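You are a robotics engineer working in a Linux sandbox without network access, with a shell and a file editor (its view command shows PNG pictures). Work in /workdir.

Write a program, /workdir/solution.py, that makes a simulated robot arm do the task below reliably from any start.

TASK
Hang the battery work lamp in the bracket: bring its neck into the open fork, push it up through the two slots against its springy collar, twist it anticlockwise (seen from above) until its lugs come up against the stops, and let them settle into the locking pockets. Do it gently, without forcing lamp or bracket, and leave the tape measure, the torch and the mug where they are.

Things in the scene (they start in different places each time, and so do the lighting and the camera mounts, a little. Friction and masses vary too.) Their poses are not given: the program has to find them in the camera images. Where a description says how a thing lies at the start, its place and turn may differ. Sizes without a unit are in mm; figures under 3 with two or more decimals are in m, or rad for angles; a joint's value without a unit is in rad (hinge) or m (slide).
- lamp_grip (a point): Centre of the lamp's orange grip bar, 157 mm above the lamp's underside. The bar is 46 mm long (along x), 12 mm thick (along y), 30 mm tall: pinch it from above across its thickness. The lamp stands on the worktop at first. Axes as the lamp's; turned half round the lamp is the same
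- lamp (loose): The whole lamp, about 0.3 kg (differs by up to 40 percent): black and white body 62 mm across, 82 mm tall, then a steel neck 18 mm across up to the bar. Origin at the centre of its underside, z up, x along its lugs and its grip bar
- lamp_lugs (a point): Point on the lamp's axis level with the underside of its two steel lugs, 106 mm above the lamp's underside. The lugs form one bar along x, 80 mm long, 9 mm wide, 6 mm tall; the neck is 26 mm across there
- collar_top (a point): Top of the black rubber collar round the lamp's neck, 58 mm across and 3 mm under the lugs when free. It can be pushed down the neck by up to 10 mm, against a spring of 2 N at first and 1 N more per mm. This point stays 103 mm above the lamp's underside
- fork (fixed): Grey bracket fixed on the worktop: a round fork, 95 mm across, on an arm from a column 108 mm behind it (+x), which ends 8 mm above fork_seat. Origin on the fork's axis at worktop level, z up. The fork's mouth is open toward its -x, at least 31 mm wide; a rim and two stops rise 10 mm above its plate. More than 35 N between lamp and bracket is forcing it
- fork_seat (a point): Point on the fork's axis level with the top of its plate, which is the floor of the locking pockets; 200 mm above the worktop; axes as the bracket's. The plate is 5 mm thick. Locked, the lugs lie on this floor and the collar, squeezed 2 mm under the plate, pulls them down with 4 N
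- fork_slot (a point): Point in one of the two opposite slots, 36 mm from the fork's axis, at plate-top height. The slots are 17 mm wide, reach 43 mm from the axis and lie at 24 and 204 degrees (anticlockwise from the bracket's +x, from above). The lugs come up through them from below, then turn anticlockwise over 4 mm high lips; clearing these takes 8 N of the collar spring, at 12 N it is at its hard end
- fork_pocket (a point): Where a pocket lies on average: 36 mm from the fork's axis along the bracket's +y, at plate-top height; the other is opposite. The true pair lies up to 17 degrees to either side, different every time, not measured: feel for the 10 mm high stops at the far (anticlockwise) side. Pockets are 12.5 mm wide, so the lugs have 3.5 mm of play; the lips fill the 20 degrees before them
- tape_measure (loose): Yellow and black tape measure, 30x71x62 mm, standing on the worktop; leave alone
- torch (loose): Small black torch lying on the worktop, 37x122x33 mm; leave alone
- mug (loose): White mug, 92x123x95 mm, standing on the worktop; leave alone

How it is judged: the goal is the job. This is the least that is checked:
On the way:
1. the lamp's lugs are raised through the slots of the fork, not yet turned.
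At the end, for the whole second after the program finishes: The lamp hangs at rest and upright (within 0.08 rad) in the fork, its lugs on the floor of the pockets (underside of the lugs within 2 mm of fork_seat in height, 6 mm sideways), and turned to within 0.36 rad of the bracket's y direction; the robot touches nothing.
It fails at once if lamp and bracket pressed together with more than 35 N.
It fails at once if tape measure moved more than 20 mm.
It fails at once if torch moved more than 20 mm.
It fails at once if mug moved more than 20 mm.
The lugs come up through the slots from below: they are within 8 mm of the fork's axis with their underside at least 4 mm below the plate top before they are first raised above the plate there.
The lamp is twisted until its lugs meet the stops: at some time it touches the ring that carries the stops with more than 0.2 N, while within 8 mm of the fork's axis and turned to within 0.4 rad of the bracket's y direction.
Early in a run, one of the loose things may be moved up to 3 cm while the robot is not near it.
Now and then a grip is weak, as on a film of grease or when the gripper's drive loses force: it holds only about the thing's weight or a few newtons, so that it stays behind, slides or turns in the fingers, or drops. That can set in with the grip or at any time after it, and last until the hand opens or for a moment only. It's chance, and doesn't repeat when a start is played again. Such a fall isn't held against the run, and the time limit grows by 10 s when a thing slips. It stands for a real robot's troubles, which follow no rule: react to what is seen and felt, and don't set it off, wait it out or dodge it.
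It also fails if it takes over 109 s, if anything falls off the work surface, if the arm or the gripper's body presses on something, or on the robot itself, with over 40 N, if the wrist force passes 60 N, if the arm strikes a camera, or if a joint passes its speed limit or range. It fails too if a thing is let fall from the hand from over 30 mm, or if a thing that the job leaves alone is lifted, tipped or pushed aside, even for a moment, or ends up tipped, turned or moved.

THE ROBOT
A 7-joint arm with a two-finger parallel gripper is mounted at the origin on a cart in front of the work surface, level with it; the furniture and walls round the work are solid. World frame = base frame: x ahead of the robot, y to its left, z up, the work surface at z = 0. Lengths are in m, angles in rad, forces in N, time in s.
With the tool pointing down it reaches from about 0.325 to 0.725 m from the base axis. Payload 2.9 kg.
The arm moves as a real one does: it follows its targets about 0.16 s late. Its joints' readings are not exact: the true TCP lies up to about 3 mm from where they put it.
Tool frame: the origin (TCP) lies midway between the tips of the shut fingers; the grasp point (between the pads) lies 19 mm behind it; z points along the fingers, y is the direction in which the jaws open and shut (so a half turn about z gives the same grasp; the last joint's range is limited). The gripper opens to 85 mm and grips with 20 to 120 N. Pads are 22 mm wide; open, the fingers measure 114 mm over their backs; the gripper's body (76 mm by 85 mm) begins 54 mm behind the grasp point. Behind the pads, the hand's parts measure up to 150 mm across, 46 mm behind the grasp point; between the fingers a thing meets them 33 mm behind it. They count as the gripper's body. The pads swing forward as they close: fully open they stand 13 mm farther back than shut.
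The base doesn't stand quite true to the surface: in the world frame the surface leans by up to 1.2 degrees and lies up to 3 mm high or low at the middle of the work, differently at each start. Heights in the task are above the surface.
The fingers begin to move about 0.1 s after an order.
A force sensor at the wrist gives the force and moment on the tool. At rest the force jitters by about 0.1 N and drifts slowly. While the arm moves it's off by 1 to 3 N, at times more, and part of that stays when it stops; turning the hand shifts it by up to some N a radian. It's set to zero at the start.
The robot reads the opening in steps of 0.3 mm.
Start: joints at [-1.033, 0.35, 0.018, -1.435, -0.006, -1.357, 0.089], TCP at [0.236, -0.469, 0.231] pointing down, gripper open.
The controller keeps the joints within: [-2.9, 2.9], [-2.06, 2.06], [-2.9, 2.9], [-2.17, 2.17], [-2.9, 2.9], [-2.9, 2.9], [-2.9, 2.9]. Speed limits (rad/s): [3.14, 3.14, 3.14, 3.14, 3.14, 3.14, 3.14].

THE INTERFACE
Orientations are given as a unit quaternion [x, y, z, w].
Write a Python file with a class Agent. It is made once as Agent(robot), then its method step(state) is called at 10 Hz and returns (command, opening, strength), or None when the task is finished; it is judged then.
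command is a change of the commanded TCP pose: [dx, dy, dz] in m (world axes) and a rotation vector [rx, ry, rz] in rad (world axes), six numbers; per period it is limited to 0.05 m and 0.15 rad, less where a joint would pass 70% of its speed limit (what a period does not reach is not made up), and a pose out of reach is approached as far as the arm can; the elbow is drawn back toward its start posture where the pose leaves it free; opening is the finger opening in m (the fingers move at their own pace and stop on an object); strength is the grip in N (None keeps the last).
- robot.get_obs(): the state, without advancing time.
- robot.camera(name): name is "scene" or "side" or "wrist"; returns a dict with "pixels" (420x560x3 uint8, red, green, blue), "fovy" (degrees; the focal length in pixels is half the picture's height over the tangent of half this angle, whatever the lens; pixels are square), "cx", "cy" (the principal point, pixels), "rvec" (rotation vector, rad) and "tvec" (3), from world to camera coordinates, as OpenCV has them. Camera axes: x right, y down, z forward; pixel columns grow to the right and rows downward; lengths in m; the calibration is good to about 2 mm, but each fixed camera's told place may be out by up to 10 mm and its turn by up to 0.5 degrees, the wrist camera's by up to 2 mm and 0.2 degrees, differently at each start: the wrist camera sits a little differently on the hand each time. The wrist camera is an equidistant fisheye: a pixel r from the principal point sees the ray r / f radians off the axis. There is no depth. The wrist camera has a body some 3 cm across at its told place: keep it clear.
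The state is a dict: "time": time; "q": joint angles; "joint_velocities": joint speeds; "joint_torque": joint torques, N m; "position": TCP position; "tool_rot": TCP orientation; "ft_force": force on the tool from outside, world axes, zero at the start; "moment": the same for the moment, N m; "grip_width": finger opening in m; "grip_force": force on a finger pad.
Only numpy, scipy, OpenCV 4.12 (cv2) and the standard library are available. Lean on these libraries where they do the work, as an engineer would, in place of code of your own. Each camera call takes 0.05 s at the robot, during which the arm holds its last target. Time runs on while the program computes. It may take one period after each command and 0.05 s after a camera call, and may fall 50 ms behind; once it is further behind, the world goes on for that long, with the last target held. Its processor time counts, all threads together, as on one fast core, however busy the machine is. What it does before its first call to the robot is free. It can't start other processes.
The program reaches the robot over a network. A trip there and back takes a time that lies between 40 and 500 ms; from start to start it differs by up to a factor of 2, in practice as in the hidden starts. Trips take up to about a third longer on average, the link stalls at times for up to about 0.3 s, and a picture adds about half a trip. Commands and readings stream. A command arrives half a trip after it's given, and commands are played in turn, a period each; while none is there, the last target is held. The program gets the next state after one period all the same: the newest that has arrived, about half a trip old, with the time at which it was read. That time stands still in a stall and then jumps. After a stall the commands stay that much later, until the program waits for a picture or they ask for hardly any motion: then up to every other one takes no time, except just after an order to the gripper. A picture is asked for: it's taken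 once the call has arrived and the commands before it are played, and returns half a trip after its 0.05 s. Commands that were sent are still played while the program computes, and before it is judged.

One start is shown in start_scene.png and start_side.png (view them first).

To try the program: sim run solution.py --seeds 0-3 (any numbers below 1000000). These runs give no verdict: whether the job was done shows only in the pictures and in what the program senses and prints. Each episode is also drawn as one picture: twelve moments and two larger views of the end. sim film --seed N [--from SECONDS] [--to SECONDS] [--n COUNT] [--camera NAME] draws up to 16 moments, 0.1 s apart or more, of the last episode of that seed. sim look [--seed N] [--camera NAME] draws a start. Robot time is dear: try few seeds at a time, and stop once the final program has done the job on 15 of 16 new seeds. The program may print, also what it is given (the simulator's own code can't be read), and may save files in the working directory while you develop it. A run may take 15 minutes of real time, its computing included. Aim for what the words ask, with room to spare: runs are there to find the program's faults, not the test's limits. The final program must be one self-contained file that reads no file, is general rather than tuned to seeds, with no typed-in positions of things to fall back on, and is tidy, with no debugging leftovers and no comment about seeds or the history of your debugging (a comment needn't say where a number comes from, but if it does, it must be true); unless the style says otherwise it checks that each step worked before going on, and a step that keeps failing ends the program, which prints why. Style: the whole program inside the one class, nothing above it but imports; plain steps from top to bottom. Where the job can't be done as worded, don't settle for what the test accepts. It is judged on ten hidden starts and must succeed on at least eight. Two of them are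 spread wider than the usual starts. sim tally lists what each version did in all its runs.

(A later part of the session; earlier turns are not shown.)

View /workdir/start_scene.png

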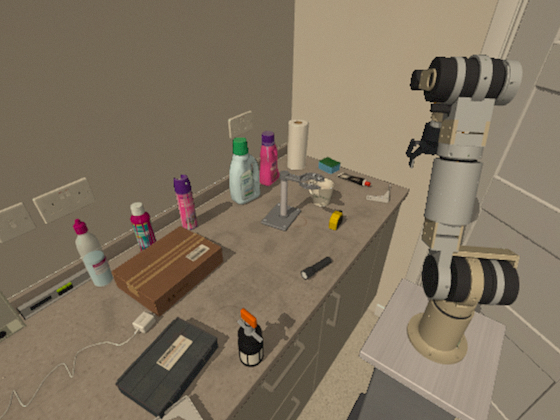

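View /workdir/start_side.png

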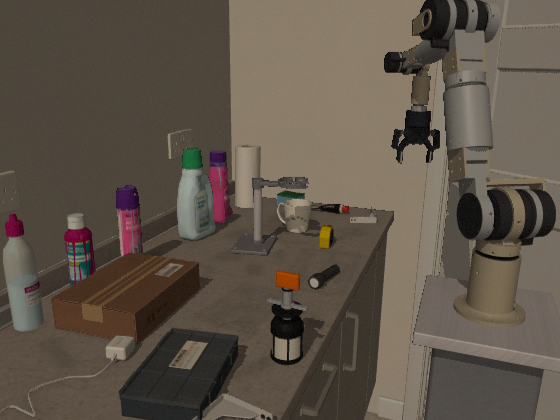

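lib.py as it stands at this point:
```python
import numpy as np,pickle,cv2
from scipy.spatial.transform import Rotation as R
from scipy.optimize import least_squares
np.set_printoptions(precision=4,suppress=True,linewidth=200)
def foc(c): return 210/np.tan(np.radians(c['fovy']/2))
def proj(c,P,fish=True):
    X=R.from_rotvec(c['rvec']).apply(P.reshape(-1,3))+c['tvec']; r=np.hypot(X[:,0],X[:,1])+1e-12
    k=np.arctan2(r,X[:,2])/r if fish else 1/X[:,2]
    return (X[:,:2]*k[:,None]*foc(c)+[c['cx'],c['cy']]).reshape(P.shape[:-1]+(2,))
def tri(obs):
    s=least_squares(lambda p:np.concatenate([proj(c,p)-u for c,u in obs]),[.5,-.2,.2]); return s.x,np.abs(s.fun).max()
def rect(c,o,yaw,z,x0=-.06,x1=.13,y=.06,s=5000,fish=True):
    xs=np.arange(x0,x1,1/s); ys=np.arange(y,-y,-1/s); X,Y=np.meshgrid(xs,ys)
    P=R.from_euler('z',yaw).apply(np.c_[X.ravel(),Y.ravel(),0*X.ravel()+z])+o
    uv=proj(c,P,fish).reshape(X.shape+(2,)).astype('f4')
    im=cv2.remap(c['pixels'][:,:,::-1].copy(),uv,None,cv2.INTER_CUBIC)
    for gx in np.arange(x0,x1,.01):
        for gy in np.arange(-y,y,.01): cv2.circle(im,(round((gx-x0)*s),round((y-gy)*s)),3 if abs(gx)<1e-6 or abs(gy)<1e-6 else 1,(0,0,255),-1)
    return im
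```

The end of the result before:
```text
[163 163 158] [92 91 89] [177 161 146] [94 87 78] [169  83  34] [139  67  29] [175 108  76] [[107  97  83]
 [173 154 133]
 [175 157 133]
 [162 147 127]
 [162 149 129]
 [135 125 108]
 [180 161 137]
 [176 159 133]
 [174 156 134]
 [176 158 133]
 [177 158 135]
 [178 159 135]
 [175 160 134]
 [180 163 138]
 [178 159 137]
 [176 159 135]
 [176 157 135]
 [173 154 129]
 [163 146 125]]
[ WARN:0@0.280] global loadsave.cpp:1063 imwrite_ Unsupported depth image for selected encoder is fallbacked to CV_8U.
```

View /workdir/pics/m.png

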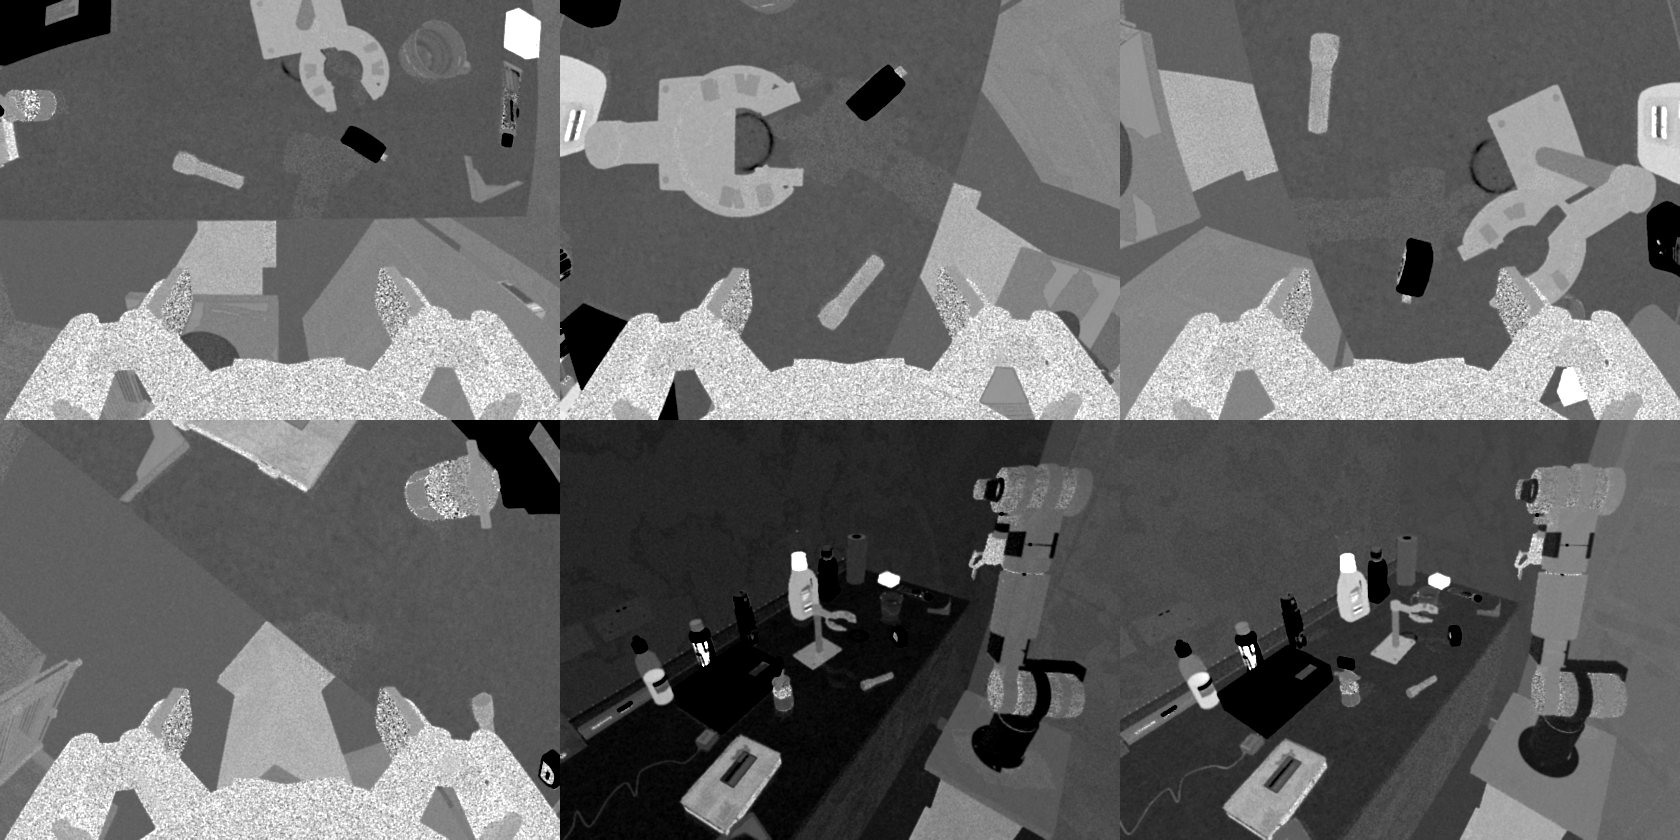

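```bash
cd /workdir; cat > vis.py <<'E'
import cv2
import numpy as np
from scipy.ndimage import map_coordinates
from scipy.optimize import least_squares
from scipy.spatial.transform import Rotation


class Vis:
    FORK_SEAT = 0.200
    BAR_HEIGHT = 0.157
    BAR_HALF = np.array([0.023, 0.006, 0.015])
    BAR_ROUND = 0.003
    D = dict(rim=47.5, hole=21., jaw=16.5, tip=42., slot=8.5, low=8.5, arm=15., armt=2., armb=-10., cap=17.)

    def make_view(self, shot, fisheye):
        rot = Rotation.from_rotvec(shot["rvec"]).as_matrix()
        return dict(image=shot["pixels"].astype(np.float32), rot=rot, origin=-rot.T @ shot["tvec"],
                    focal=len(shot["pixels"]) / 2 / np.tan(np.radians(shot["fovy"]) / 2),
                    centre=np.array([shot["cx"], shot["cy"]]), fisheye=fisheye)

    @staticmethod
    def project(view, points):
        local = (points - view["origin"]) @ view["rot"].T
        side = np.linalg.norm(local[..., :2], axis=-1) + 1e-12
        scale = np.arctan2(side, local[..., 2]) / side if view["fisheye"] else 1 / local[..., 2]
        return view["centre"] + view["focal"] * local[..., :2] * scale[..., None]

    @staticmethod
    def rays(view, pixels):
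        flat = (pixels - view["centre"]) / view["focal"]
        radius = np.linalg.norm(flat, axis=-1, keepdims=True) + 1e-12
        angle = radius if view["fisheye"] else np.arctan(radius)
        return np.concatenate([flat / radius * np.sin(angle), np.cos(angle)], axis=-1) @ view["rot"]

    @staticmethod
    def sample(image, pixels):
        return map_coordinates(image, [pixels[..., 1], pixels[..., 0]], order=1, cval=np.nan)

    @staticmethod
    def turn(yaw):
        return Rotation.from_rotvec([0, 0, yaw])

    def fork_walls(self):
        D = self.D
        rows = []
        def arc(x, radius, start, end, facing, top, bottom):
            for a in np.radians(np.linspace(start, end, int((end - start) * round(radius,-1) / 140))):
                rows.append([x + radius * np.cos(a), radius * np.sin(a), top, bottom, facing * np.cos(a), facing * np.sin(a)])
        def line(angle, start, end, offset, facing, top, bottom):
            c, s = np.cos(np.radians(angle)), np.sin(np.radians(angle))
            for t in np.arange(start, end, 2.0):
                rows.append([t * c - offset * s, t * s + offset * c, top, bottom, -facing * s, facing * c])
        arc(0, D['rim'], -130, -24, 1, 10, -5)
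        arc(0, D['rim'], 24, 134, 1, 10, -5)
        arc(0, D['hole'], -122, -5, -1, 0, -5)
        arc(0, D['hole'], 53, 110, -1, 0, -5)
        line(0, -39, -20, D['jaw'], -1, 0, -5)
        line(90, 19, 26, D['tip'], 1, 0, -5)
        line(204, 24, 44, D['low'], -1, 0, -5)
        for side in (-1, 1):
            line(24, 22, 38, side * D['slot'], -side, 0, -5)
            line(0, 56, 86, side * D['arm'], side, D['armt'], D['armb'])
        arc(108, D['cap'], -70, 70, 1, 8, -12)
        rows = np.array(rows)
        return rows[:, :3] / 1000, rows[:, 3] / 1000, np.c_[rows[:, 4:], np.zeros(len(rows))]

    def search_fork(self, view):
        cell = 0.0025
        log = np.log(cv2.GaussianBlur(view["image"], (0, 0), 1) + 8)
        blue = (log[..., 1] + log[..., 2]) / 2 - log[..., 0]
        blue = np.clip(blue - np.median(blue[:250]), 0, 0.15) * (log.mean(2) > np.log(45))
        span = np.arange(-0.4, 0.4, cell)
        x, y = np.meshgrid(view["origin"][0] + span, view["origin"][1] + span)
        plane = np.dstack([x, y, np.full_like(x, self.FORK_SEAT + 0.003)])
        top = cv2.remap(blue.astype(np.float32), self.project(view, plane).astype(np.float32), None, cv2.INTER_LINEAR)
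        half = 36
        u, v = np.meshgrid(*[np.arange(-half, half + 1) * cell] * 2)
        radius = np.hypot(u, v)
        best = (-1, None)
        for yaw in np.radians(np.arange(-180, 180, 10)):
            along, across = u * np.cos(yaw) + v * np.sin(yaw), v * np.cos(yaw) - u * np.sin(yaw)
            gap = (radius < 0.021) | ((along < 0) & (abs(across + 0.002) < 0.018))
            solid = ~gap & ((radius < 0.0475) | ((along > 0) & (abs(across) < 0.015) & (radius < 0.09)))
            clear = ~solid & (radius < 0.06)
            template = solid / solid.sum() - clear / clear.sum()
            _, score, _, (col, row) = cv2.minMaxLoc(cv2.filter2D(top, -1, template.astype(np.float32)))
            if score > best[0]:
                best = (score, np.array([x[row, col], y[row, col], self.FORK_SEAT, yaw]))
        return best[1]

    def fork_edges(self, view, pose, reach):
        tops, bottoms, normals = self.fork_walls()
        turn = self.turn(pose[3])
        eye = turn.inv().apply(view["origin"] - pose[:3])
        points = tops.copy()
        facing = ((eye - tops) * normals).sum(1) > 0
        points[facing, 2] = bottoms[facing]
        pixel = lambda p: self.project(view, turn.apply(p) + pose[:3])
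        at = pixel(points)
        tangent = pixel(points + 1e-4 * np.cross([0, 0, 1], normals)) - at
        out = tangent[:, ::-1] * [1, -1] / np.linalg.norm(tangent, axis=1, keepdims=True)
        out *= np.sign((out * (pixel(points + 1e-4 * normals) - at)).sum(1, keepdims=True))
        image = cv2.GaussianBlur(view["image"], (0, 0), 0.8)
        red, cyan = image[..., 0], image[..., 1:].mean(2)
        grey = np.nanmedian(self.sample(cyan / (red + 1e-3), pixel(tops - 0.003 * normals)))
        steps = np.arange(-reach - 2, reach + 2.01, 0.25)
        lines = at[:, None] + steps[:, None] * out[:, None]
        warm, light = self.sample(grey * red - cyan, lines), self.sample(red, lines)
        rise = np.nan_to_num(warm[:, 12:-4] - warm[:, 4:-12], nan=-1)
        peak, row = rise.argmax(1), np.arange(len(at))
        tint = warm / (light + 1)
        good = ((abs(tint[row, peak]) < 0.05) & (tint[row, peak + 16] > 0.07) & (tint[row, peak + 16] < 0.25)
                & (light[row, peak] > 35) & (peak > 0) & (peak < rise.shape[1] - 1) & np.isfinite(warm).all(1))
        self.dbg = (good, facing)
        return points[good], lines[row, peak + 8][good], out[good]

    def fit_fork(self, views, pose):
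        for reach in (10, 5, 3, 2):
            edges = [self.fork_edges(view, pose, reach) for view in views]
            if min(len(points) for points, _, _ in edges) < 30:
                return None
            def misses(p):
                return np.concatenate([((self.project(view, self.turn(p[3]).apply(points) + p[:3]) - seen) * out).sum(1)
                                       for view, (points, seen, out) in zip(views, edges)])
            fit = least_squares(misses, pose, loss="cauchy", f_scale=reach / 4, x_scale=[1, 1, 1, 20], xtol=1e-5)
            pose = fit.x
        self.q = ([len(e[0]) for e in edges], np.median(abs(fit.fun)))
        return pose if np.median(abs(fit.fun)) < 0.8 else None

    def orange_blobs(self, view):
        hue, saturation, value = cv2.split(cv2.cvtColor(cv2.GaussianBlur(view["image"], (0, 0), 0.6), cv2.COLOR_RGB2HSV))
        mask = (hue > 10) & (hue < 33) & (saturation > 0.66) & (value > 60)
        count, labels, stats, centres = cv2.connectedComponentsWithStats(mask.astype(np.uint8))
        return [(centres[i], labels == i) for i in range(1, count) if stats[i, cv2.CC_STAT_AREA] >= 20]
E
cat > a5.py <<'E'
from lib import *
from vis import Vis
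import time,glob
v=Vis()
log,pics=pickle.load(open('d/p1.pkl','rb')); V=[v.make_view(p[2],p[1]=='wrist') for p in pics]
t=time.process_time(); p=v.search_fork(V[2]); print(p,time.process_time()-t)
for ids in ([2],[3],[4],[5],[6],[2,3],[3,6],[3,4,5]):
    t=time.process_time(); r=v.fit_fork([V[i] for i in ids],p); print(ids,r,v.q,time.process_time()-t)
o=pickle.load(open('d/p0_47812.pkl','rb'))
VV=[V[0],V[1],V[7],V[8],v.make_view(o['scene'],0),v.make_view(o['side'],0)]
out=[]
for w in VV:
    im=w['image'][...,::-1].astype('u1').copy()
    for c,m in v.orange_blobs(w): 
        print(c,m.sum(),np.percentile(cv2.cvtColor(w['image'],cv2.COLOR_RGB2HSV)[m],[10,50,90],axis=0).T.round(2).tolist()); im[m]=(0,255,0)
    print(); out.append(im)
cv2.imwrite('pics/m.png',np.vstack([np.hstack(out[:3]),np.hstack(out[3:])]))
for l in log[:75]: print(round(l['time'],2),l['q'],(l['position']-l['cp'])*1000)
E
python3 a5.py
```

View /workdir/pics/m.png

```text
[ 0.5414 -0.223   0.2     0.1745] 0.16250388699999996
[2] [ 0.542  -0.2232  0.1984  0.2154] ([131], np.float64(0.23940740585523784)) 0.038465148999999865
[3] [ 0.5415 -0.2246  0.1991  0.2219] ([104], np.float64(0.22098596475178062)) 0.03827035000000012
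[4] [ 0.5424 -0.2217  0.2003  0.2098] ([124], np.float64(0.273123212062381)) 0.03655623799999996
[5] [ 0.5462 -0.2263  0.197   0.2153] ([120], np.float64(0.3152222591484542)) 0.03914681000000009
[6] [ 0.5419 -0.2251  0.1996  0.2163] ([70], np.float64(0.27644704699851363)) 0.038412729000000034
[2, 3] [ 0.5416 -0.224   0.1994  0.2303] ([126, 103], np.float64(0.5370185406149841)) 0.07375358700000012
[3, 6] [ 0.5415 -0.2247  0.1993  0.2226] ([110, 65], np.float64(0.4296269721990842)) 0.06832822299999997
[3, 4, 5] [ 0.5419 -0.223   0.203   0.2173] ([83, 91, 72], np.float64(0.5141095753862497)) 0.10635198199999985
[196.1683 269.8465] 202 [[23.04, 26.73, 29.87], [0.77, 0.94, 1.0], [149.0, 171.0, 248.9]]

[212.6908 253.8059] 304 [[24.72, 26.0, 26.83], [0.93, 1.0, 1.0], [115.0, 123.0, 180.0]]

[311.1723   9.2738] 325 [[20.0, 21.6, 24.28], [0.71, 0.77, 0.82], [118.4, 164.0, 243.0]]

[514.9056  56.7453] 1822 [[20.18, 21.6, 22.96], [0.75, 0.77, 0.81], [132.0, 143.0, 241.0]]

[217.5091 246.4727] 110 [[24.29, 25.92, 28.69], [0.7, 1.0, 1.0], [121.9, 172.0, 249.1]]

[212.3009 236.8938] 113 [[24.04, 25.37, 25.97], [0.82, 1.0, 1.0], [104.2, 131.0, 198.8]]

0.0 [-1.0289  0.3498  0.0223 -1.4348 -0.0011 -1.3567  0.0908] [0. 0. 0.]
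0.62 [-1.029   0.3497  0.0222 -1.4346 -0.0011 -1.3567  0.0907] [-1.3071 -2.363  -1.1347]
0.72 [-1.029   0.3497  0.0222 -1.4346 -0.0011 -1.3567  0.0907] [-5.0016 -8.9444 -4.6382]
0.81 [-1.029   0.3488  0.0222 -1.4346 -0.0011 -1.3567  0.09  ] [-10.8576 -19.2819  -9.7037]
0.92 [-1.0279  0.3429  0.0222 -1.4346 -0.003  -1.3579  0.0851] [-18.7779 -32.6743 -13.8747]
1.01 [-1.0265  0.3319  0.0245 -1.4393 -0.0058 -1.3621  0.0771] [-28.83   -46.2362 -18.6756]
1.12 [-1.0124  0.3129  0.0249 -1.4521 -0.0095 -1.3722  0.0633] [-38.2714 -55.2401 -23.6665]
1.21 [-0.9929  0.2918  0.0388 -1.4641 -0.0117 -1.3828  0.0481] [-40.1415 -62.2496 -28.9051]
1.32 [-0.9613  0.2632  0.0592 -1.478  -0.0142 -1.3978  0.0271] [-37.0387 -64.1495 -32.1183]
1.41 [-0.9305  0.2364  0.0731 -1.4883 -0.0159 -1.4146  0.0075] [-38.2469 -68.5193 -35.4941]
1.51 [-0.9039  0.2069  0.0887 -1.4969 -0.019  -1.4361 -0.0149] [-42.7695 -73.4223 -37.3056]
1.61 [-0.8751  0.1781  0.1079 -1.5014 -0.0203 -1.4602 -0.0378] [-45.5706 -76.715  -38.2625]
1.71 [-0.8419  0.1513  0.1291 -1.502  -0.0213 -1.4867 -0.0604] [-46.6263 -77.6804 -38.6277]
1.82 [-0.8011  0.1259  0.1535 -1.5019 -0.0215 -1.5177 -0.0843] [-46.0144 -73.1403 -39.1105]
1.91 [-0.7637  0.1085  0.1749 -1.4942 -0.0215 -1.5458 -0.1033] [-45.5188 -71.0356 -39.586 ]
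2.02 [-0.7189  0.0925  0.2008 -1.4775 -0.0214 -1.5782 -0.1244] [-40.999  -63.4477 -36.3132]
2.11 [-0.6853  0.0835  0.221  -1.4594 -0.0225 -1.6053 -0.1407] [-39.4937 -60.1687 -34.2692]
2.21 [-0.6495  0.078   0.2422 -1.4367 -0.0235 -1.6337 -0.1568] [-35.7115 -52.9923 -30.4131]
2.31 [-0.6156  0.0764  0.2611 -1.4121 -0.0251 -1.6601 -0.171 ] [-31.0974 -44.314  -25.7556]
2.42 [-0.582   0.0765  0.278  -1.3854 -0.0273 -1.6856 -0.1842] [-25.1279 -32.6207 -18.9707]
2.51 [-0.5574  0.0768  0.2882 -1.3621 -0.0296 -1.7039 -0.1934] [-19.5422 -22.5554 -11.3216]
2.61 [-0.5353  0.0818  0.2944 -1.3404 -0.0317 -1.7194 -0.2014] [-13.3103 -12.7876  -5.0701]
2.72 [-0.517   0.088   0.2953 -1.3242 -0.0333 -1.7303 -0.2071] [-8.8151 -6.265  -1.5135]
2.82 [-0.504   0.0923  0.2931 -1.3158 -0.0335 -1.7351 -0.2103] [-6.101  -2.3438 -0.1723]
2.92 [-0.4943  0.0953  0.2838 -1.3113 -0.0336 -1.7373 -0.212 ] [-5.6138 -2.0992  0.2415]
3.01 [-0.4861  0.0972  0.2746 -1.3087 -0.0336 -1.738  -0.213 ] [-5.5286 -2.3833  0.3534]
3.11 [-0.4776  0.0989  0.2649 -1.3066 -0.0336 -1.7382 -0.2141] [-5.529  -2.7022  0.4767]
3.52 [-0.4534  0.1029  0.2377 -1.3015 -0.0336 -1.7384 -0.2167] [-7.2333 -1.6035  8.3934]
3.62 [-0.4525  0.1031  0.2367 -1.3013 -0.0336 -1.7385 -0.2167] [-11.5111   2.7     28.4137]
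3.71 [-0.4503  0.1041  0.2334 -1.3014 -0.0322 -1.7378 -0.2177] [-17.2482   8.5455  55.2212]
3.82 [-0.4451  0.1083  0.2239 -1.32   -0.0321 -1.7111 -0.2214] [-20.518   12.593   76.1247]
3.92 [-0.4398  0.118   0.2114 -1.3566 -0.0321 -1.6652 -0.2273] [-22.1425  14.6429  85.1765]
4.02 [-0.4347  0.1338  0.1973 -1.4023 -0.0321 -1.6043 -0.2345] [-20.7182  13.8778  80.5247]
4.12 [-0.43    0.1545  0.1836 -1.4487 -0.0321 -1.538  -0.2417] [-16.3055  10.2483  60.9607]
4.22 [-0.426   0.1768  0.1712 -1.488  -0.0321 -1.4776 -0.248 ] [-11.0329   5.4572  35.5355]
4.32 [-0.4219  0.1949  0.1609 -1.5145 -0.0321 -1.4339 -0.2528] [-7.4878  1.9704 16.898 ]
4.42 [-0.4174  0.2049  0.1528 -1.528  -0.0328 -1.4099 -0.2558] [-5.7012 -0.1741  7.0973]
4.52 [-0.4125  0.2087  0.1459 -1.5333 -0.0341 -1.3996 -0.2577] [-5.1571 -1.4477  3.3493]
4.62 [-0.4076  0.2105  0.1398 -1.5352 -0.0342 -1.3955 -0.259 ] [-5.0668 -1.9007  1.885 ]
4.72 [-0.4029  0.2116  0.1341 -1.5354 -0.0342 -1.3939 -0.2602] [-5.1251 -2.2413  1.3261]
5.11 [-0.3901  0.2144  0.1185 -1.5355 -0.0342 -1.3928 -0.2632] [-6.201  -2.9681  0.1584]
5.2 [-0.3897  0.2146  0.1179 -1.5354 -0.0342 -1.3927 -0.2633] [-6.677  -3.0306  0.1135]
5.31 [-0.3879  0.215   0.1158 -1.5354 -0.0337 -1.3927 -0.261 ] [-7.5284 -2.965  -0.0882]
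5.4 [-0.3842  0.2161  0.1115 -1.5354 -0.0319 -1.3927 -0.2489] [-8.649  -2.54   -0.6354]
5.51 [-0.3778  0.2185  0.1042 -1.5332 -0.0302 -1.3928 -0.2192] [-9.36   -2.3883 -0.9364]
5.61 [-0.3703  0.2214  0.0958 -1.5293 -0.0287 -1.3928 -0.176 ] [-9.6385 -2.4643 -0.814 ]
5.71 [-0.3617  0.2252  0.0862 -1.5246 -0.0269 -1.3927 -0.1182] [-9.8198 -2.5528 -0.8086]
5.8 [-0.353   0.2293  0.0765 -1.5197 -0.025  -1.3927 -0.0541] [-9.9831 -2.6277 -0.8493]
5.9 [-0.3429  0.2342  0.0652 -1.5137 -0.0227 -1.3934  0.0261] [-10.0286  -2.6883  -0.8136]
6.01 [-0.3314  0.2401  0.0522 -1.5066 -0.0199 -1.3952  0.1227] [-10.1573  -2.6794  -0.8471]
6.11 [-0.3206  0.2458  0.0399 -1.4995 -0.017  -1.397   0.2183] [-10.2288  -2.6807  -0.8241]
6.21 [-0.3098  0.2517  0.0275 -1.4923 -0.014  -1.3988  0.3168] [-10.1977  -2.6445  -0.8509]
6.3 [-0.3001  0.2572  0.0162 -1.4856 -0.0111 -1.4006  0.4076] [-10.227   -2.6909  -0.8292]
6.4 [-0.29    0.2631  0.0043 -1.4784 -0.0077 -1.4024  0.5059] [-9.9554 -2.6729 -0.8609]
6.51 [-0.2796  0.2694 -0.008  -1.4708 -0.004  -1.4044  0.609 ] [-9.467  -2.6414 -0.8894]
6.61 [-0.271   0.2747 -0.0185 -1.4643 -0.0008 -1.4061  0.6987] [-9.0037 -2.6358 -0.8796]
6.71 [-0.2634  0.2796 -0.0278 -1.4583  0.0022 -1.4077  0.7808] [-8.4463 -2.6804 -0.8791]
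6.81 [-0.257   0.2839 -0.0356 -1.4531  0.0048 -1.409   0.8532] [-7.7234 -2.6654 -0.8637]
6.9 [-0.2523  0.2871 -0.0413 -1.4492  0.0068 -1.41    0.9092] [-7.0195 -2.6339 -0.8973]
7.0 [-0.2488  0.2897 -0.0456 -1.446   0.0085 -1.4108  0.9569] [-6.2455 -2.6297 -0.898 ]
7.11 [-0.247   0.2915 -0.0479 -1.4437  0.0094 -1.4119  0.9898] [-5.8127 -2.618  -0.8518]
7.2 [-0.2468  0.2919 -0.0481 -1.4419  0.0098 -1.4134  1.0032] [-5.5977 -2.5442 -0.422 ]
7.3 [-0.2468  0.292  -0.0481 -1.4409  0.0098 -1.4144  1.0093] [-5.5233 -2.5505 -0.0543]
7.4 [-0.2468  0.2919 -0.0481 -1.4405  0.0098 -1.415   1.0115] [-5.5536 -2.5438  0.1392]
7.5 [-0.248   0.2919 -0.0464 -1.4405  0.0098 -1.4154  1.0124] [-5.495  -2.3785  0.0608]
7.91 [-0.2539  0.2919 -0.0389 -1.4404  0.0098 -1.4159  1.0134] [-4.9342 -1.8993 -0.2018]
8.01 [-0.2542  0.2919 -0.0385 -1.4404  0.0098 -1.416   1.0134] [-4.9498 -1.8983 -0.218 ]
8.1 [-0.2548  0.2919 -0.0378 -1.4404  0.0091 -1.416   1.0131] [-4.937  -2.0628 -0.1921]
8.21 [-0.2566  0.2919 -0.0355 -1.4404  0.0075 -1.416   1.0056] [-4.8459 -2.3947 -0.2007]
8.31 [-0.259   0.292  -0.0321 -1.4404  0.0061 -1.4159  0.9909] [-4.6152 -2.5584 -0.2743]
8.4 [-0.2621  0.2906 -0.028  -1.4405  0.0046 -1.416   0.97  ] [-4.3855 -2.6337  0.3102]
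8.5 [-0.2661  0.2887 -0.0225 -1.4404  0.0027 -1.416   0.9389] [-4.0497 -2.7757  1.2304]
8.6 [-0.2709  0.2871 -0.016  -1.4405  0.0006 -1.4159  0.8995] [-3.6683 -2.9069  1.8417]
8.7 [-0.2763  0.2856 -0.0088 -1.4423 -0.0017 -1.4159  0.8521] [-3.8155 -2.8536  1.7933]
8.81 [-0.2828  0.2838 -0.0002 -1.4443 -0.0044 -1.4159  0.7925] [-3.9966 -2.844   1.7985]
```

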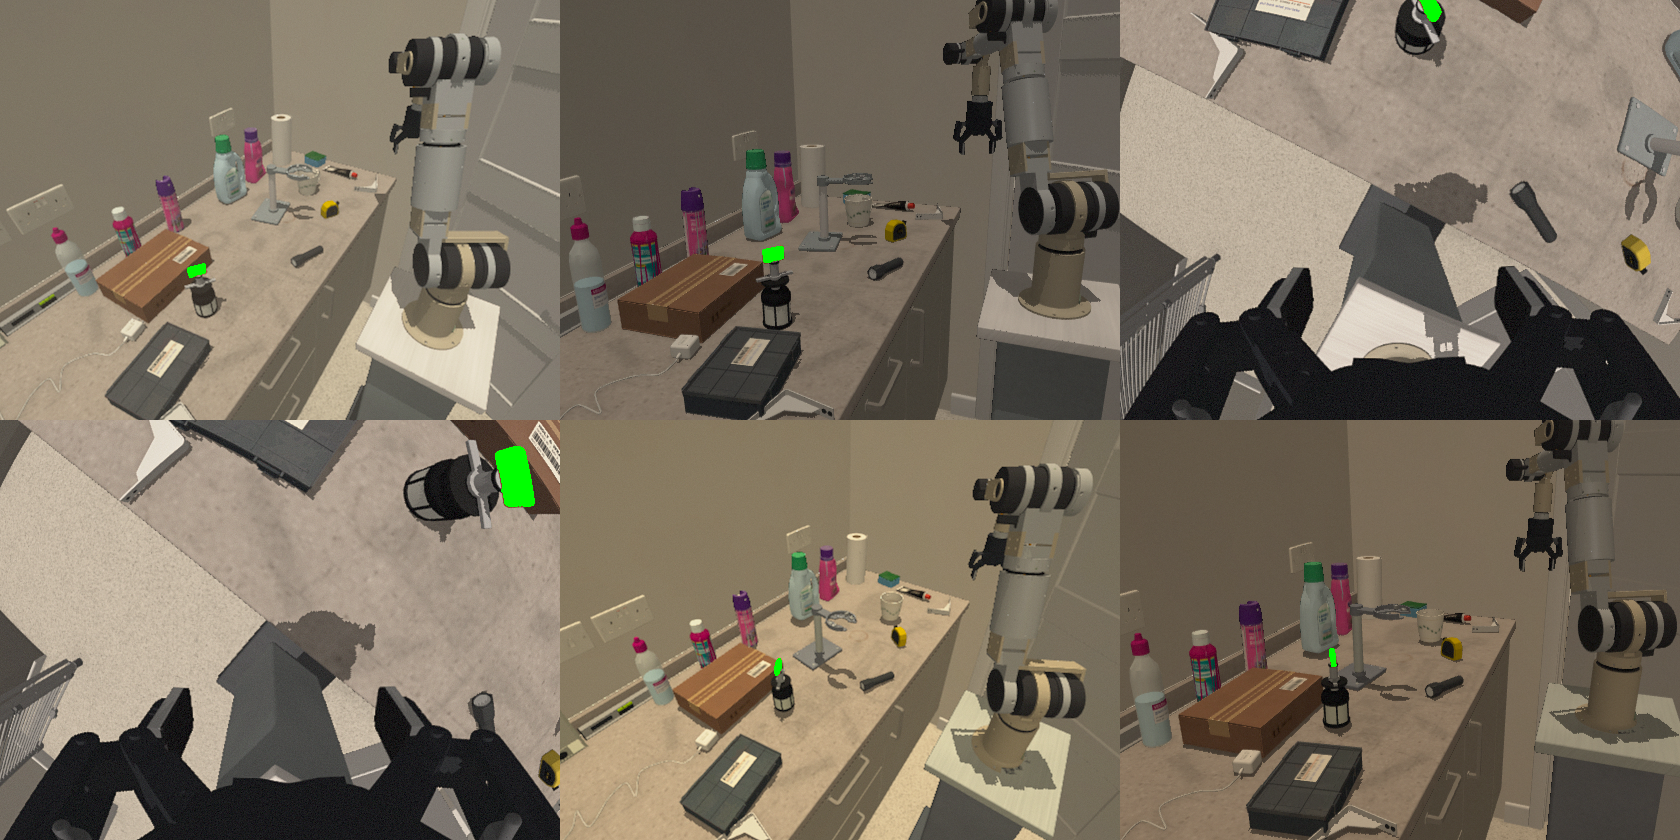

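```bash
cd /workdir; for s in $(seq 4 27); do sim look --seed $s; done > looks.txt; cat > a6.py <<'E'
from lib import *
fs=[l.split()[-1] for l in open('looks.txt') if 'picture' in l]
ims=[cv2.putText(cv2.resize(cv2.imread(f)[140:380,160:380],None,fx=1.45,fy=1.45,interpolation=cv2.INTER_CUBIC),str(i+4),(5,20),0,.7,(0,255,255),2) for i,f in enumerate(fs)]
cv2.imwrite('pics/m.png',np.vstack([np.hstack(ims[i:i+6]) for i in range(0,24,6)]))
E
python3 a6.py
```

View /workdir/pics/m.png

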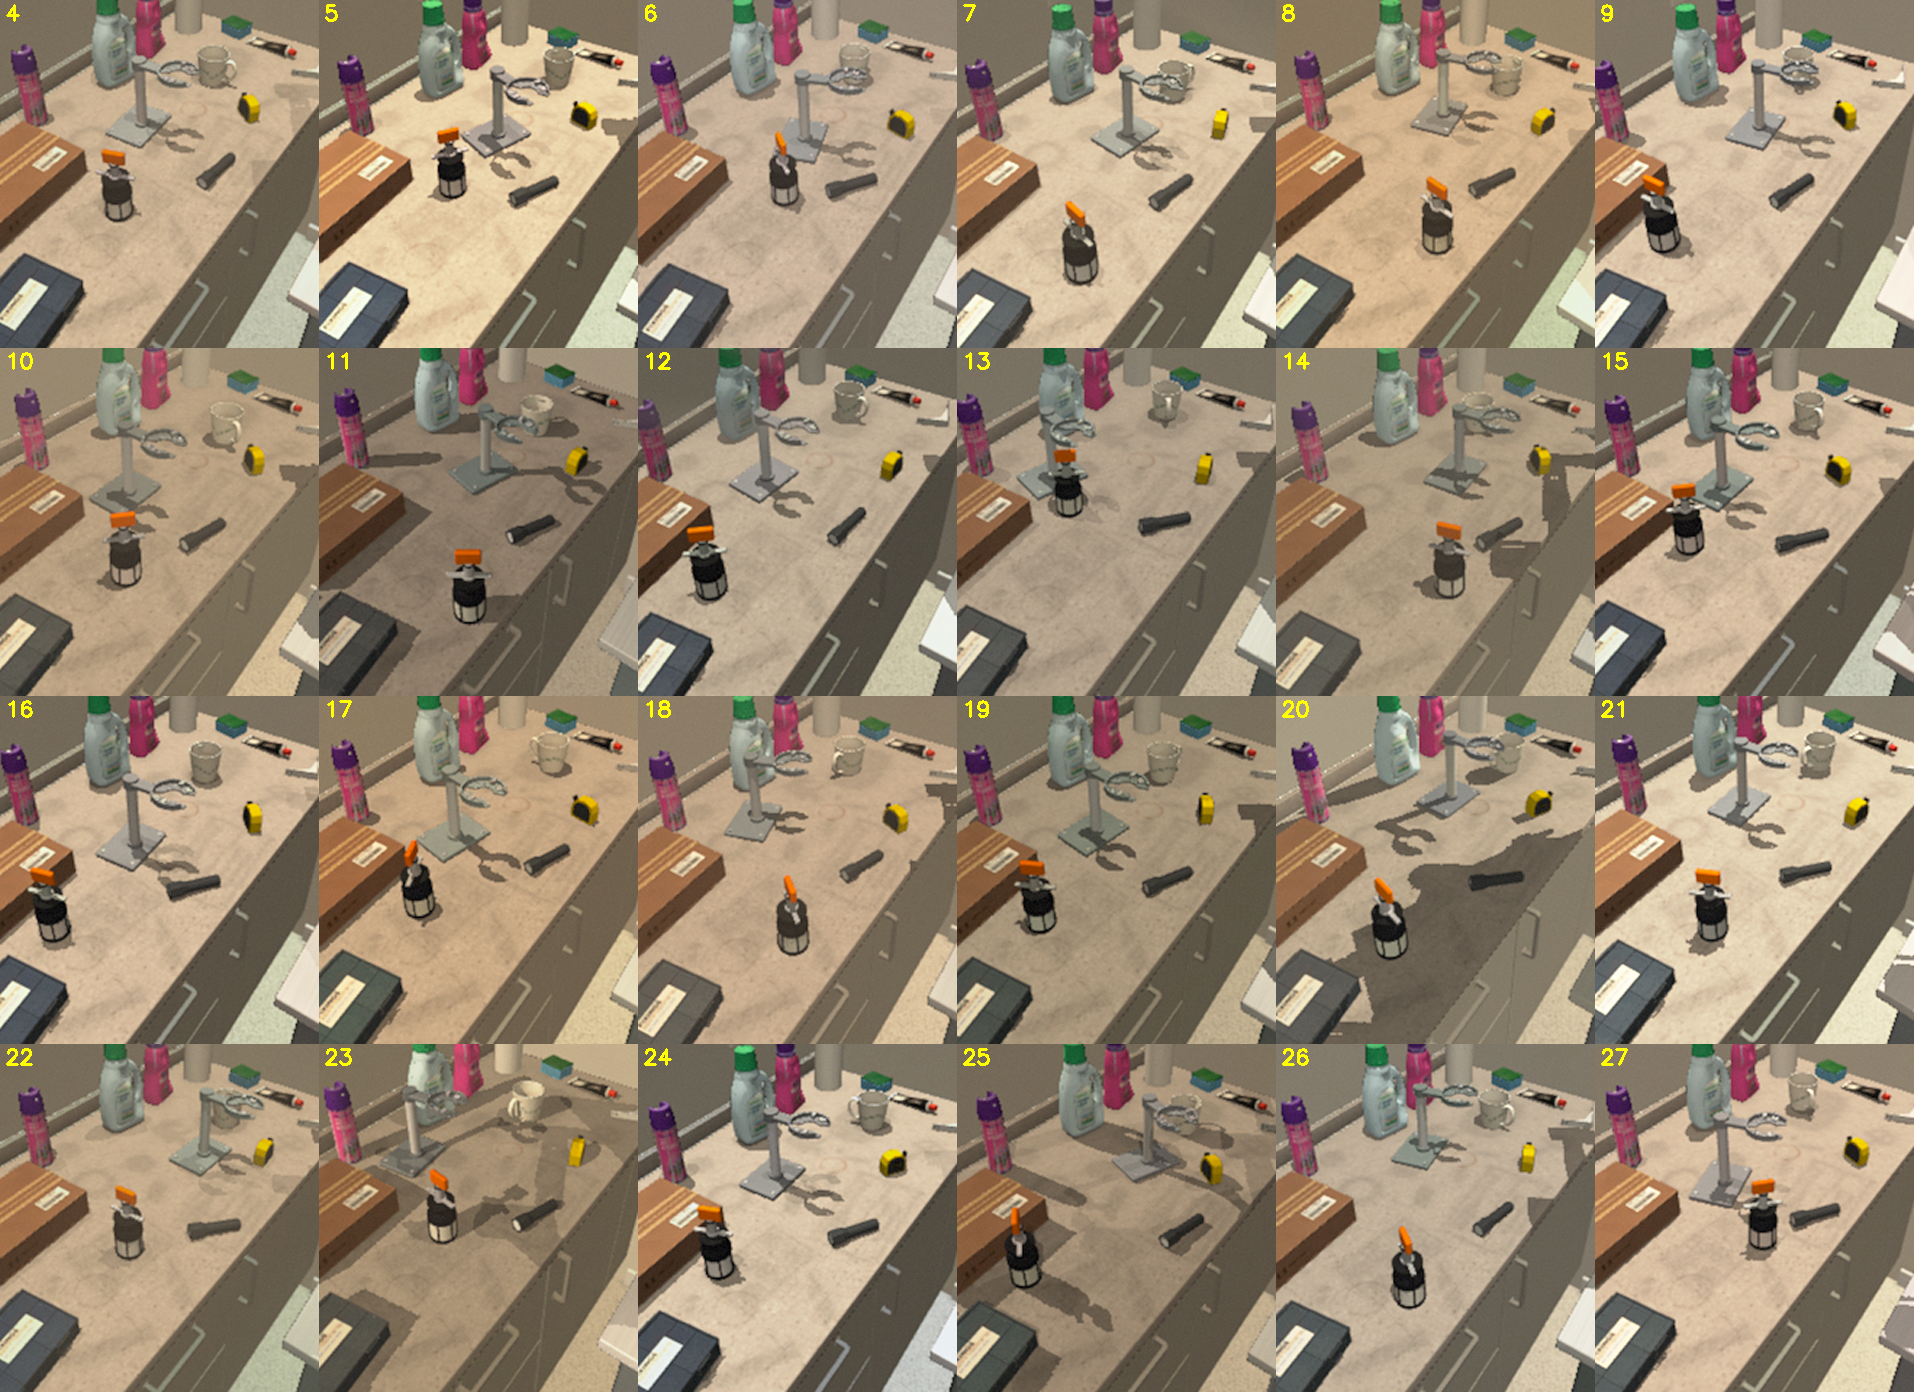

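```bash
cd /workdir; python3 - <<'E'
s=open('vis.py').read().replace('class Vis','class Agent')
s+='''
    def bar_planes(self, view, near):
        aim = self.project(view, near)
        blobs = [b for b in self.orange_blobs(view) if b[1].sum() > 120]
        if not blobs:
            return None
        centre, mask = min(blobs, key=lambda b: np.linalg.norm(b[0] - aim))
        rays = self.rays(view, cv2.convexHull(cv2.findNonZero(mask.astype(np.uint8)))[:, 0].astype(float))
        axis = self.rays(view, centre)
        a = np.cross(axis, [1, 0, 0]); a /= np.linalg.norm(a)
        ang = np.radians(np.arange(0, 360, 5))[:, None]
        out = np.cos(ang) * a + np.sin(ang) * np.cross(axis, a)
        ext = ((rays / (rays @ axis)[:, None]) @ out.T).max(0) + 0.7 / view["focal"]
        n = out - ext[:, None] * axis
        return view["origin"], n / np.linalg.norm(n, axis=1, keepdims=True), axis

    def fit_bar(self, views, near):
        pl = [self.bar_planes(v, near) for v in views]
        def misses(p):
            return np.concatenate([n @ (p[:3] - o) + abs(n @ self.turn(p[3]).as_matrix()) @ (self.BAR_HALF - self.BAR_ROUND) + self.BAR_ROUND for o, n, _ in pl]) * 1000
        o, _, ax = pl[-1]
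        c = o + ax * (near[2] - o[2]) / ax[2]
        fit = min((least_squares(misses, np.r_[c, y], x_scale=[1, 1, 1, 20]) for y in (-1.2, -0.4, 0.4, 1.2)), key=lambda f: f.cost)
        print('bar', fit.x, fit.fun.std())
        return fit.x

    def __init__(self, robot):
        self.robot = robot
        self.steps = self.plan()
        self.opening = 0.085

    def step(self, state):
        self.state = state
        command = next(self.steps, None)
        return None if command is None else (command, self.opening, 60)

    def send(self, pos, yaw):
        rot = self.turn(yaw) * Rotation.from_rotvec([np.pi, 0, 0])
        c = np.r_[pos - self.pos, (rot * self.rot.inv()).as_rotvec()]
        self.pos, self.yaw, self.rot = np.array(pos), yaw, rot
        return c

    def move(self, pos, yaw, speed=0.35):
        p0, y0 = self.pos, self.yaw
        n = int(max(5, 15 * np.linalg.norm(pos - p0) / speed, 15 * abs(yaw - y0) / 1.2))
        for u in np.arange(1, n + 1) / n:
            k = u * u * (3 - 2 * u)
            yield self.send(p0 + k * (pos - p0), y0 + k * (yaw - y0))

    def wait(self, n):
        for _ in range(n):
            yield np.zeros(6)

    def look(self, gain=0.4):
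        yield from self.wait(6)
        view = self.make_view(self.robot.camera("wrist"), True)
        yield from self.wait(1)
        self.pos = self.pos + gain * (self.state["position"] - self.pos)
        self.rot = (Rotation.from_quat(self.state["tool_rot"]) * self.rot.inv()) ** gain * self.rot
        return view

    def plan(self):
        Z = np.array([0, 0, 1.])
        self.pos = self.state["position"].copy(); self.rot = Rotation.from_quat(self.state["tool_rot"])
        x = self.rot.apply([1, 0, 0]); self.yaw = np.arctan2(x[1], x[0])
        yield from self.move(np.array([0.48, -0.13, 0.38]), 0)
        v = yield from self.look(1.)
        fork = self.fit_fork([v], self.search_fork(v)); print('fork', fork, self.q)
        v = self.make_view(self.robot.camera("scene"), False)
        r = self.rays(v, max(self.orange_blobs(v), key=lambda b: b[1].sum())[0])
        near = v["origin"] + r * (0.157 - v["origin"][2]) / r[2]
        yield from self.move(near + self.turn(.4).apply([-0.06, -0.06, 0.11]), .4)
        v1 = yield from self.look()
        bar = self.fit_bar([v1], near)
        yaw = (bar[3] - .4 + np.pi / 2) % np.pi - np.pi / 2 + .4
        self.opening = 0.05
        yield from self.move(bar[:3] + self.turn(yaw).apply([-0.0, 0, 0.04]), yaw)
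        v2 = yield from self.look()
        self.fit_bar([v1, v2], bar[:3])
        bar = self.fit_bar([v2], bar[:3])
        yaw = (bar[3] - yaw + np.pi / 2) % np.pi - np.pi / 2 + yaw
        yield from self.move(bar[:3] - 0.010 * Z, yaw, 0.1)
        v2 = yield from self.look(); self.fit_bar([v2], bar[:3])
        self.opening = 0
        yield from self.wait(8)
        v2 = yield from self.look(0); self.fit_bar([v2], bar[:3])
        yield from self.move(self.pos + 0.11 * Z, yaw, 0.15)
        yaw = fork[3] + np.radians(24)
        at = lambda x, z: fork[:3] + self.turn(fork[3]).apply([x, 0, z + 0.041])
        yield from self.move(at(-0.095, 0.016), yaw, 0.25)
        v = yield from self.look(); fork = self.fit_fork([v], fork); print('fork', fork, self.q)
        yield from self.move(at(-0.088, -0.019), yaw, 0.1)
        v = yield from self.look(); fork = self.fit_fork([v], fork); print('fork', fork, self.q)
        yaw = fork[3] + np.radians(24)
        yield from self.move(at(0, -0.019), yaw, 0.05)
        v = yield from self.look()
        f0, m0 = self.state["ft_force"], self.state["moment"]
        for z in np.arange(-0.019, 0.0061, 0.0005):
            yield self.send(at(0, z), yaw)
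            if f0[2] - self.state["ft_force"][2] > 11: break
        v = yield from self.look(0)
        if z < 0.003: return
        a = 0
        while a < 1.55 and m0[2] - self.state["moment"][2] < 0.4:
            a += 0.03 if a < 0.8 else 0.01
            yield self.send(self.pos, yaw + a)
        v = yield from self.look(0)
        yield from self.move(self.pos, self.yaw - 0.07)
        for z in np.arange(z, -0.0011, -0.0003):
            yield self.send(at(0, z), self.yaw)
        v = yield from self.look(0)
        self.opening = 0.04
        yield from self.wait(8)
        yield from self.move(self.pos + 0.06 * Z, self.yaw, 0.1)
        v = yield from self.look(); self.fit_bar([v], fork[:3] + 0.051 * Z)
'''
open('v1.py','w').write(s)
E
cat > wrap.txt <<'E'


import pickle as _pk
_Base = Agent
class _Rob:
    def __init__(s, r, a): s.r = r; s.a = a
    def get_obs(s): return s.r.get_obs()
    def camera(s, n):
        c = s.r.camera(n); s.a._pics.append((s.a._where(), n, c, s.a.state)); return c
class Agent(_Base):
    def __init__(s, robot):
        np.set_printoptions(precision=4, suppress=True, linewidth=200)
        s._log = []; s._pics = []; s._f = None
        super().__init__(_Rob(robot, s))
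    def _where(s):
        g = s.steps; n = []
        while g is not None: n.append(g.__name__); g = g.gi_yieldfrom
        return '/'.join(n[1:]) or (s._log[-1]['w'] if s._log else '')
    def step(s, st):
        if s._f is None:
            name = 'd/r_%06d.pkl' % (int(abs(st['joint_torque']).sum() * 1e7) % 1000000); print('LOG', name); s._f = open(name, 'wb')
        out = super().step(st)
        s._log.append(dict(st, cp=s.pos.copy(), cy=s.yaw, w=s._where(), o=s.opening))
        _pk.dump((s._log[-1], s._pics), s._f); s._pics = []; s._f.flush()
        return out
E
cat >> lib.py <<'E'
def load(n):
    f=open('d/r_%s.pkl'%n,'rb'); log=[];pics=[]
    try:
        while 1: l,p=pickle.load(f); log.append(l); pics+=p
    except EOFError: return log,pics
def yawof(l): x=R.from_quat(l['tool_rot']).apply([1,0,0]); return np.arctan2(x[1],x[0])
E
cat > show.py <<'E'
from lib import *
import sys
log,pics=load(sys.argv[1]); a,b=float(sys.argv[2]),float(sys.argv[3]); k=int(sys.argv[4]) if len(sys.argv)>4 else 1
f=lambda v,fm:' '.join(fm%x for x in v)
for l in log[::k]:
    if a<=l['time']<=b: print('%.2f z%.1f e[%s] yaw %.3f %.3f F[%s] M[%s] w%.1f g%.0f %s'%(l['time'],l['position'][2]*1e3,f((l['position']-l['cp'])*1e3,'%.1f'),yawof(l),l['cy'],f(l['ft_force'],'%.1f'),f(l['moment'],'%.3f'),l['grip_width']*1e3,l['grip_force'],l['w'][-28:]))
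im=[cv2.putText(p[2]['pixels'][:,:,::-1].copy(),'%d %.1f %s'%(i,p[3]['time'],p[0]),(5,410),0,.5,(0,255,255)) for i,p in enumerate(pics) if a<=p[3]['time']<=b or len(pics)<=12][:12]
while len(im)%3: im.append(im[0]*0)
if im: cv2.imwrite('pics/m.png',np.vstack([np.hstack(im[i:i+3]) for i in range(0,len(im),3)]))
E
cat v1.py wrap.txt > dev.py; sim run dev.py --seeds 0 | tee o.txt; python3 show.py $(grep -o 'r_[0-9]*' o.txt | cut -c3-) 11 100
```

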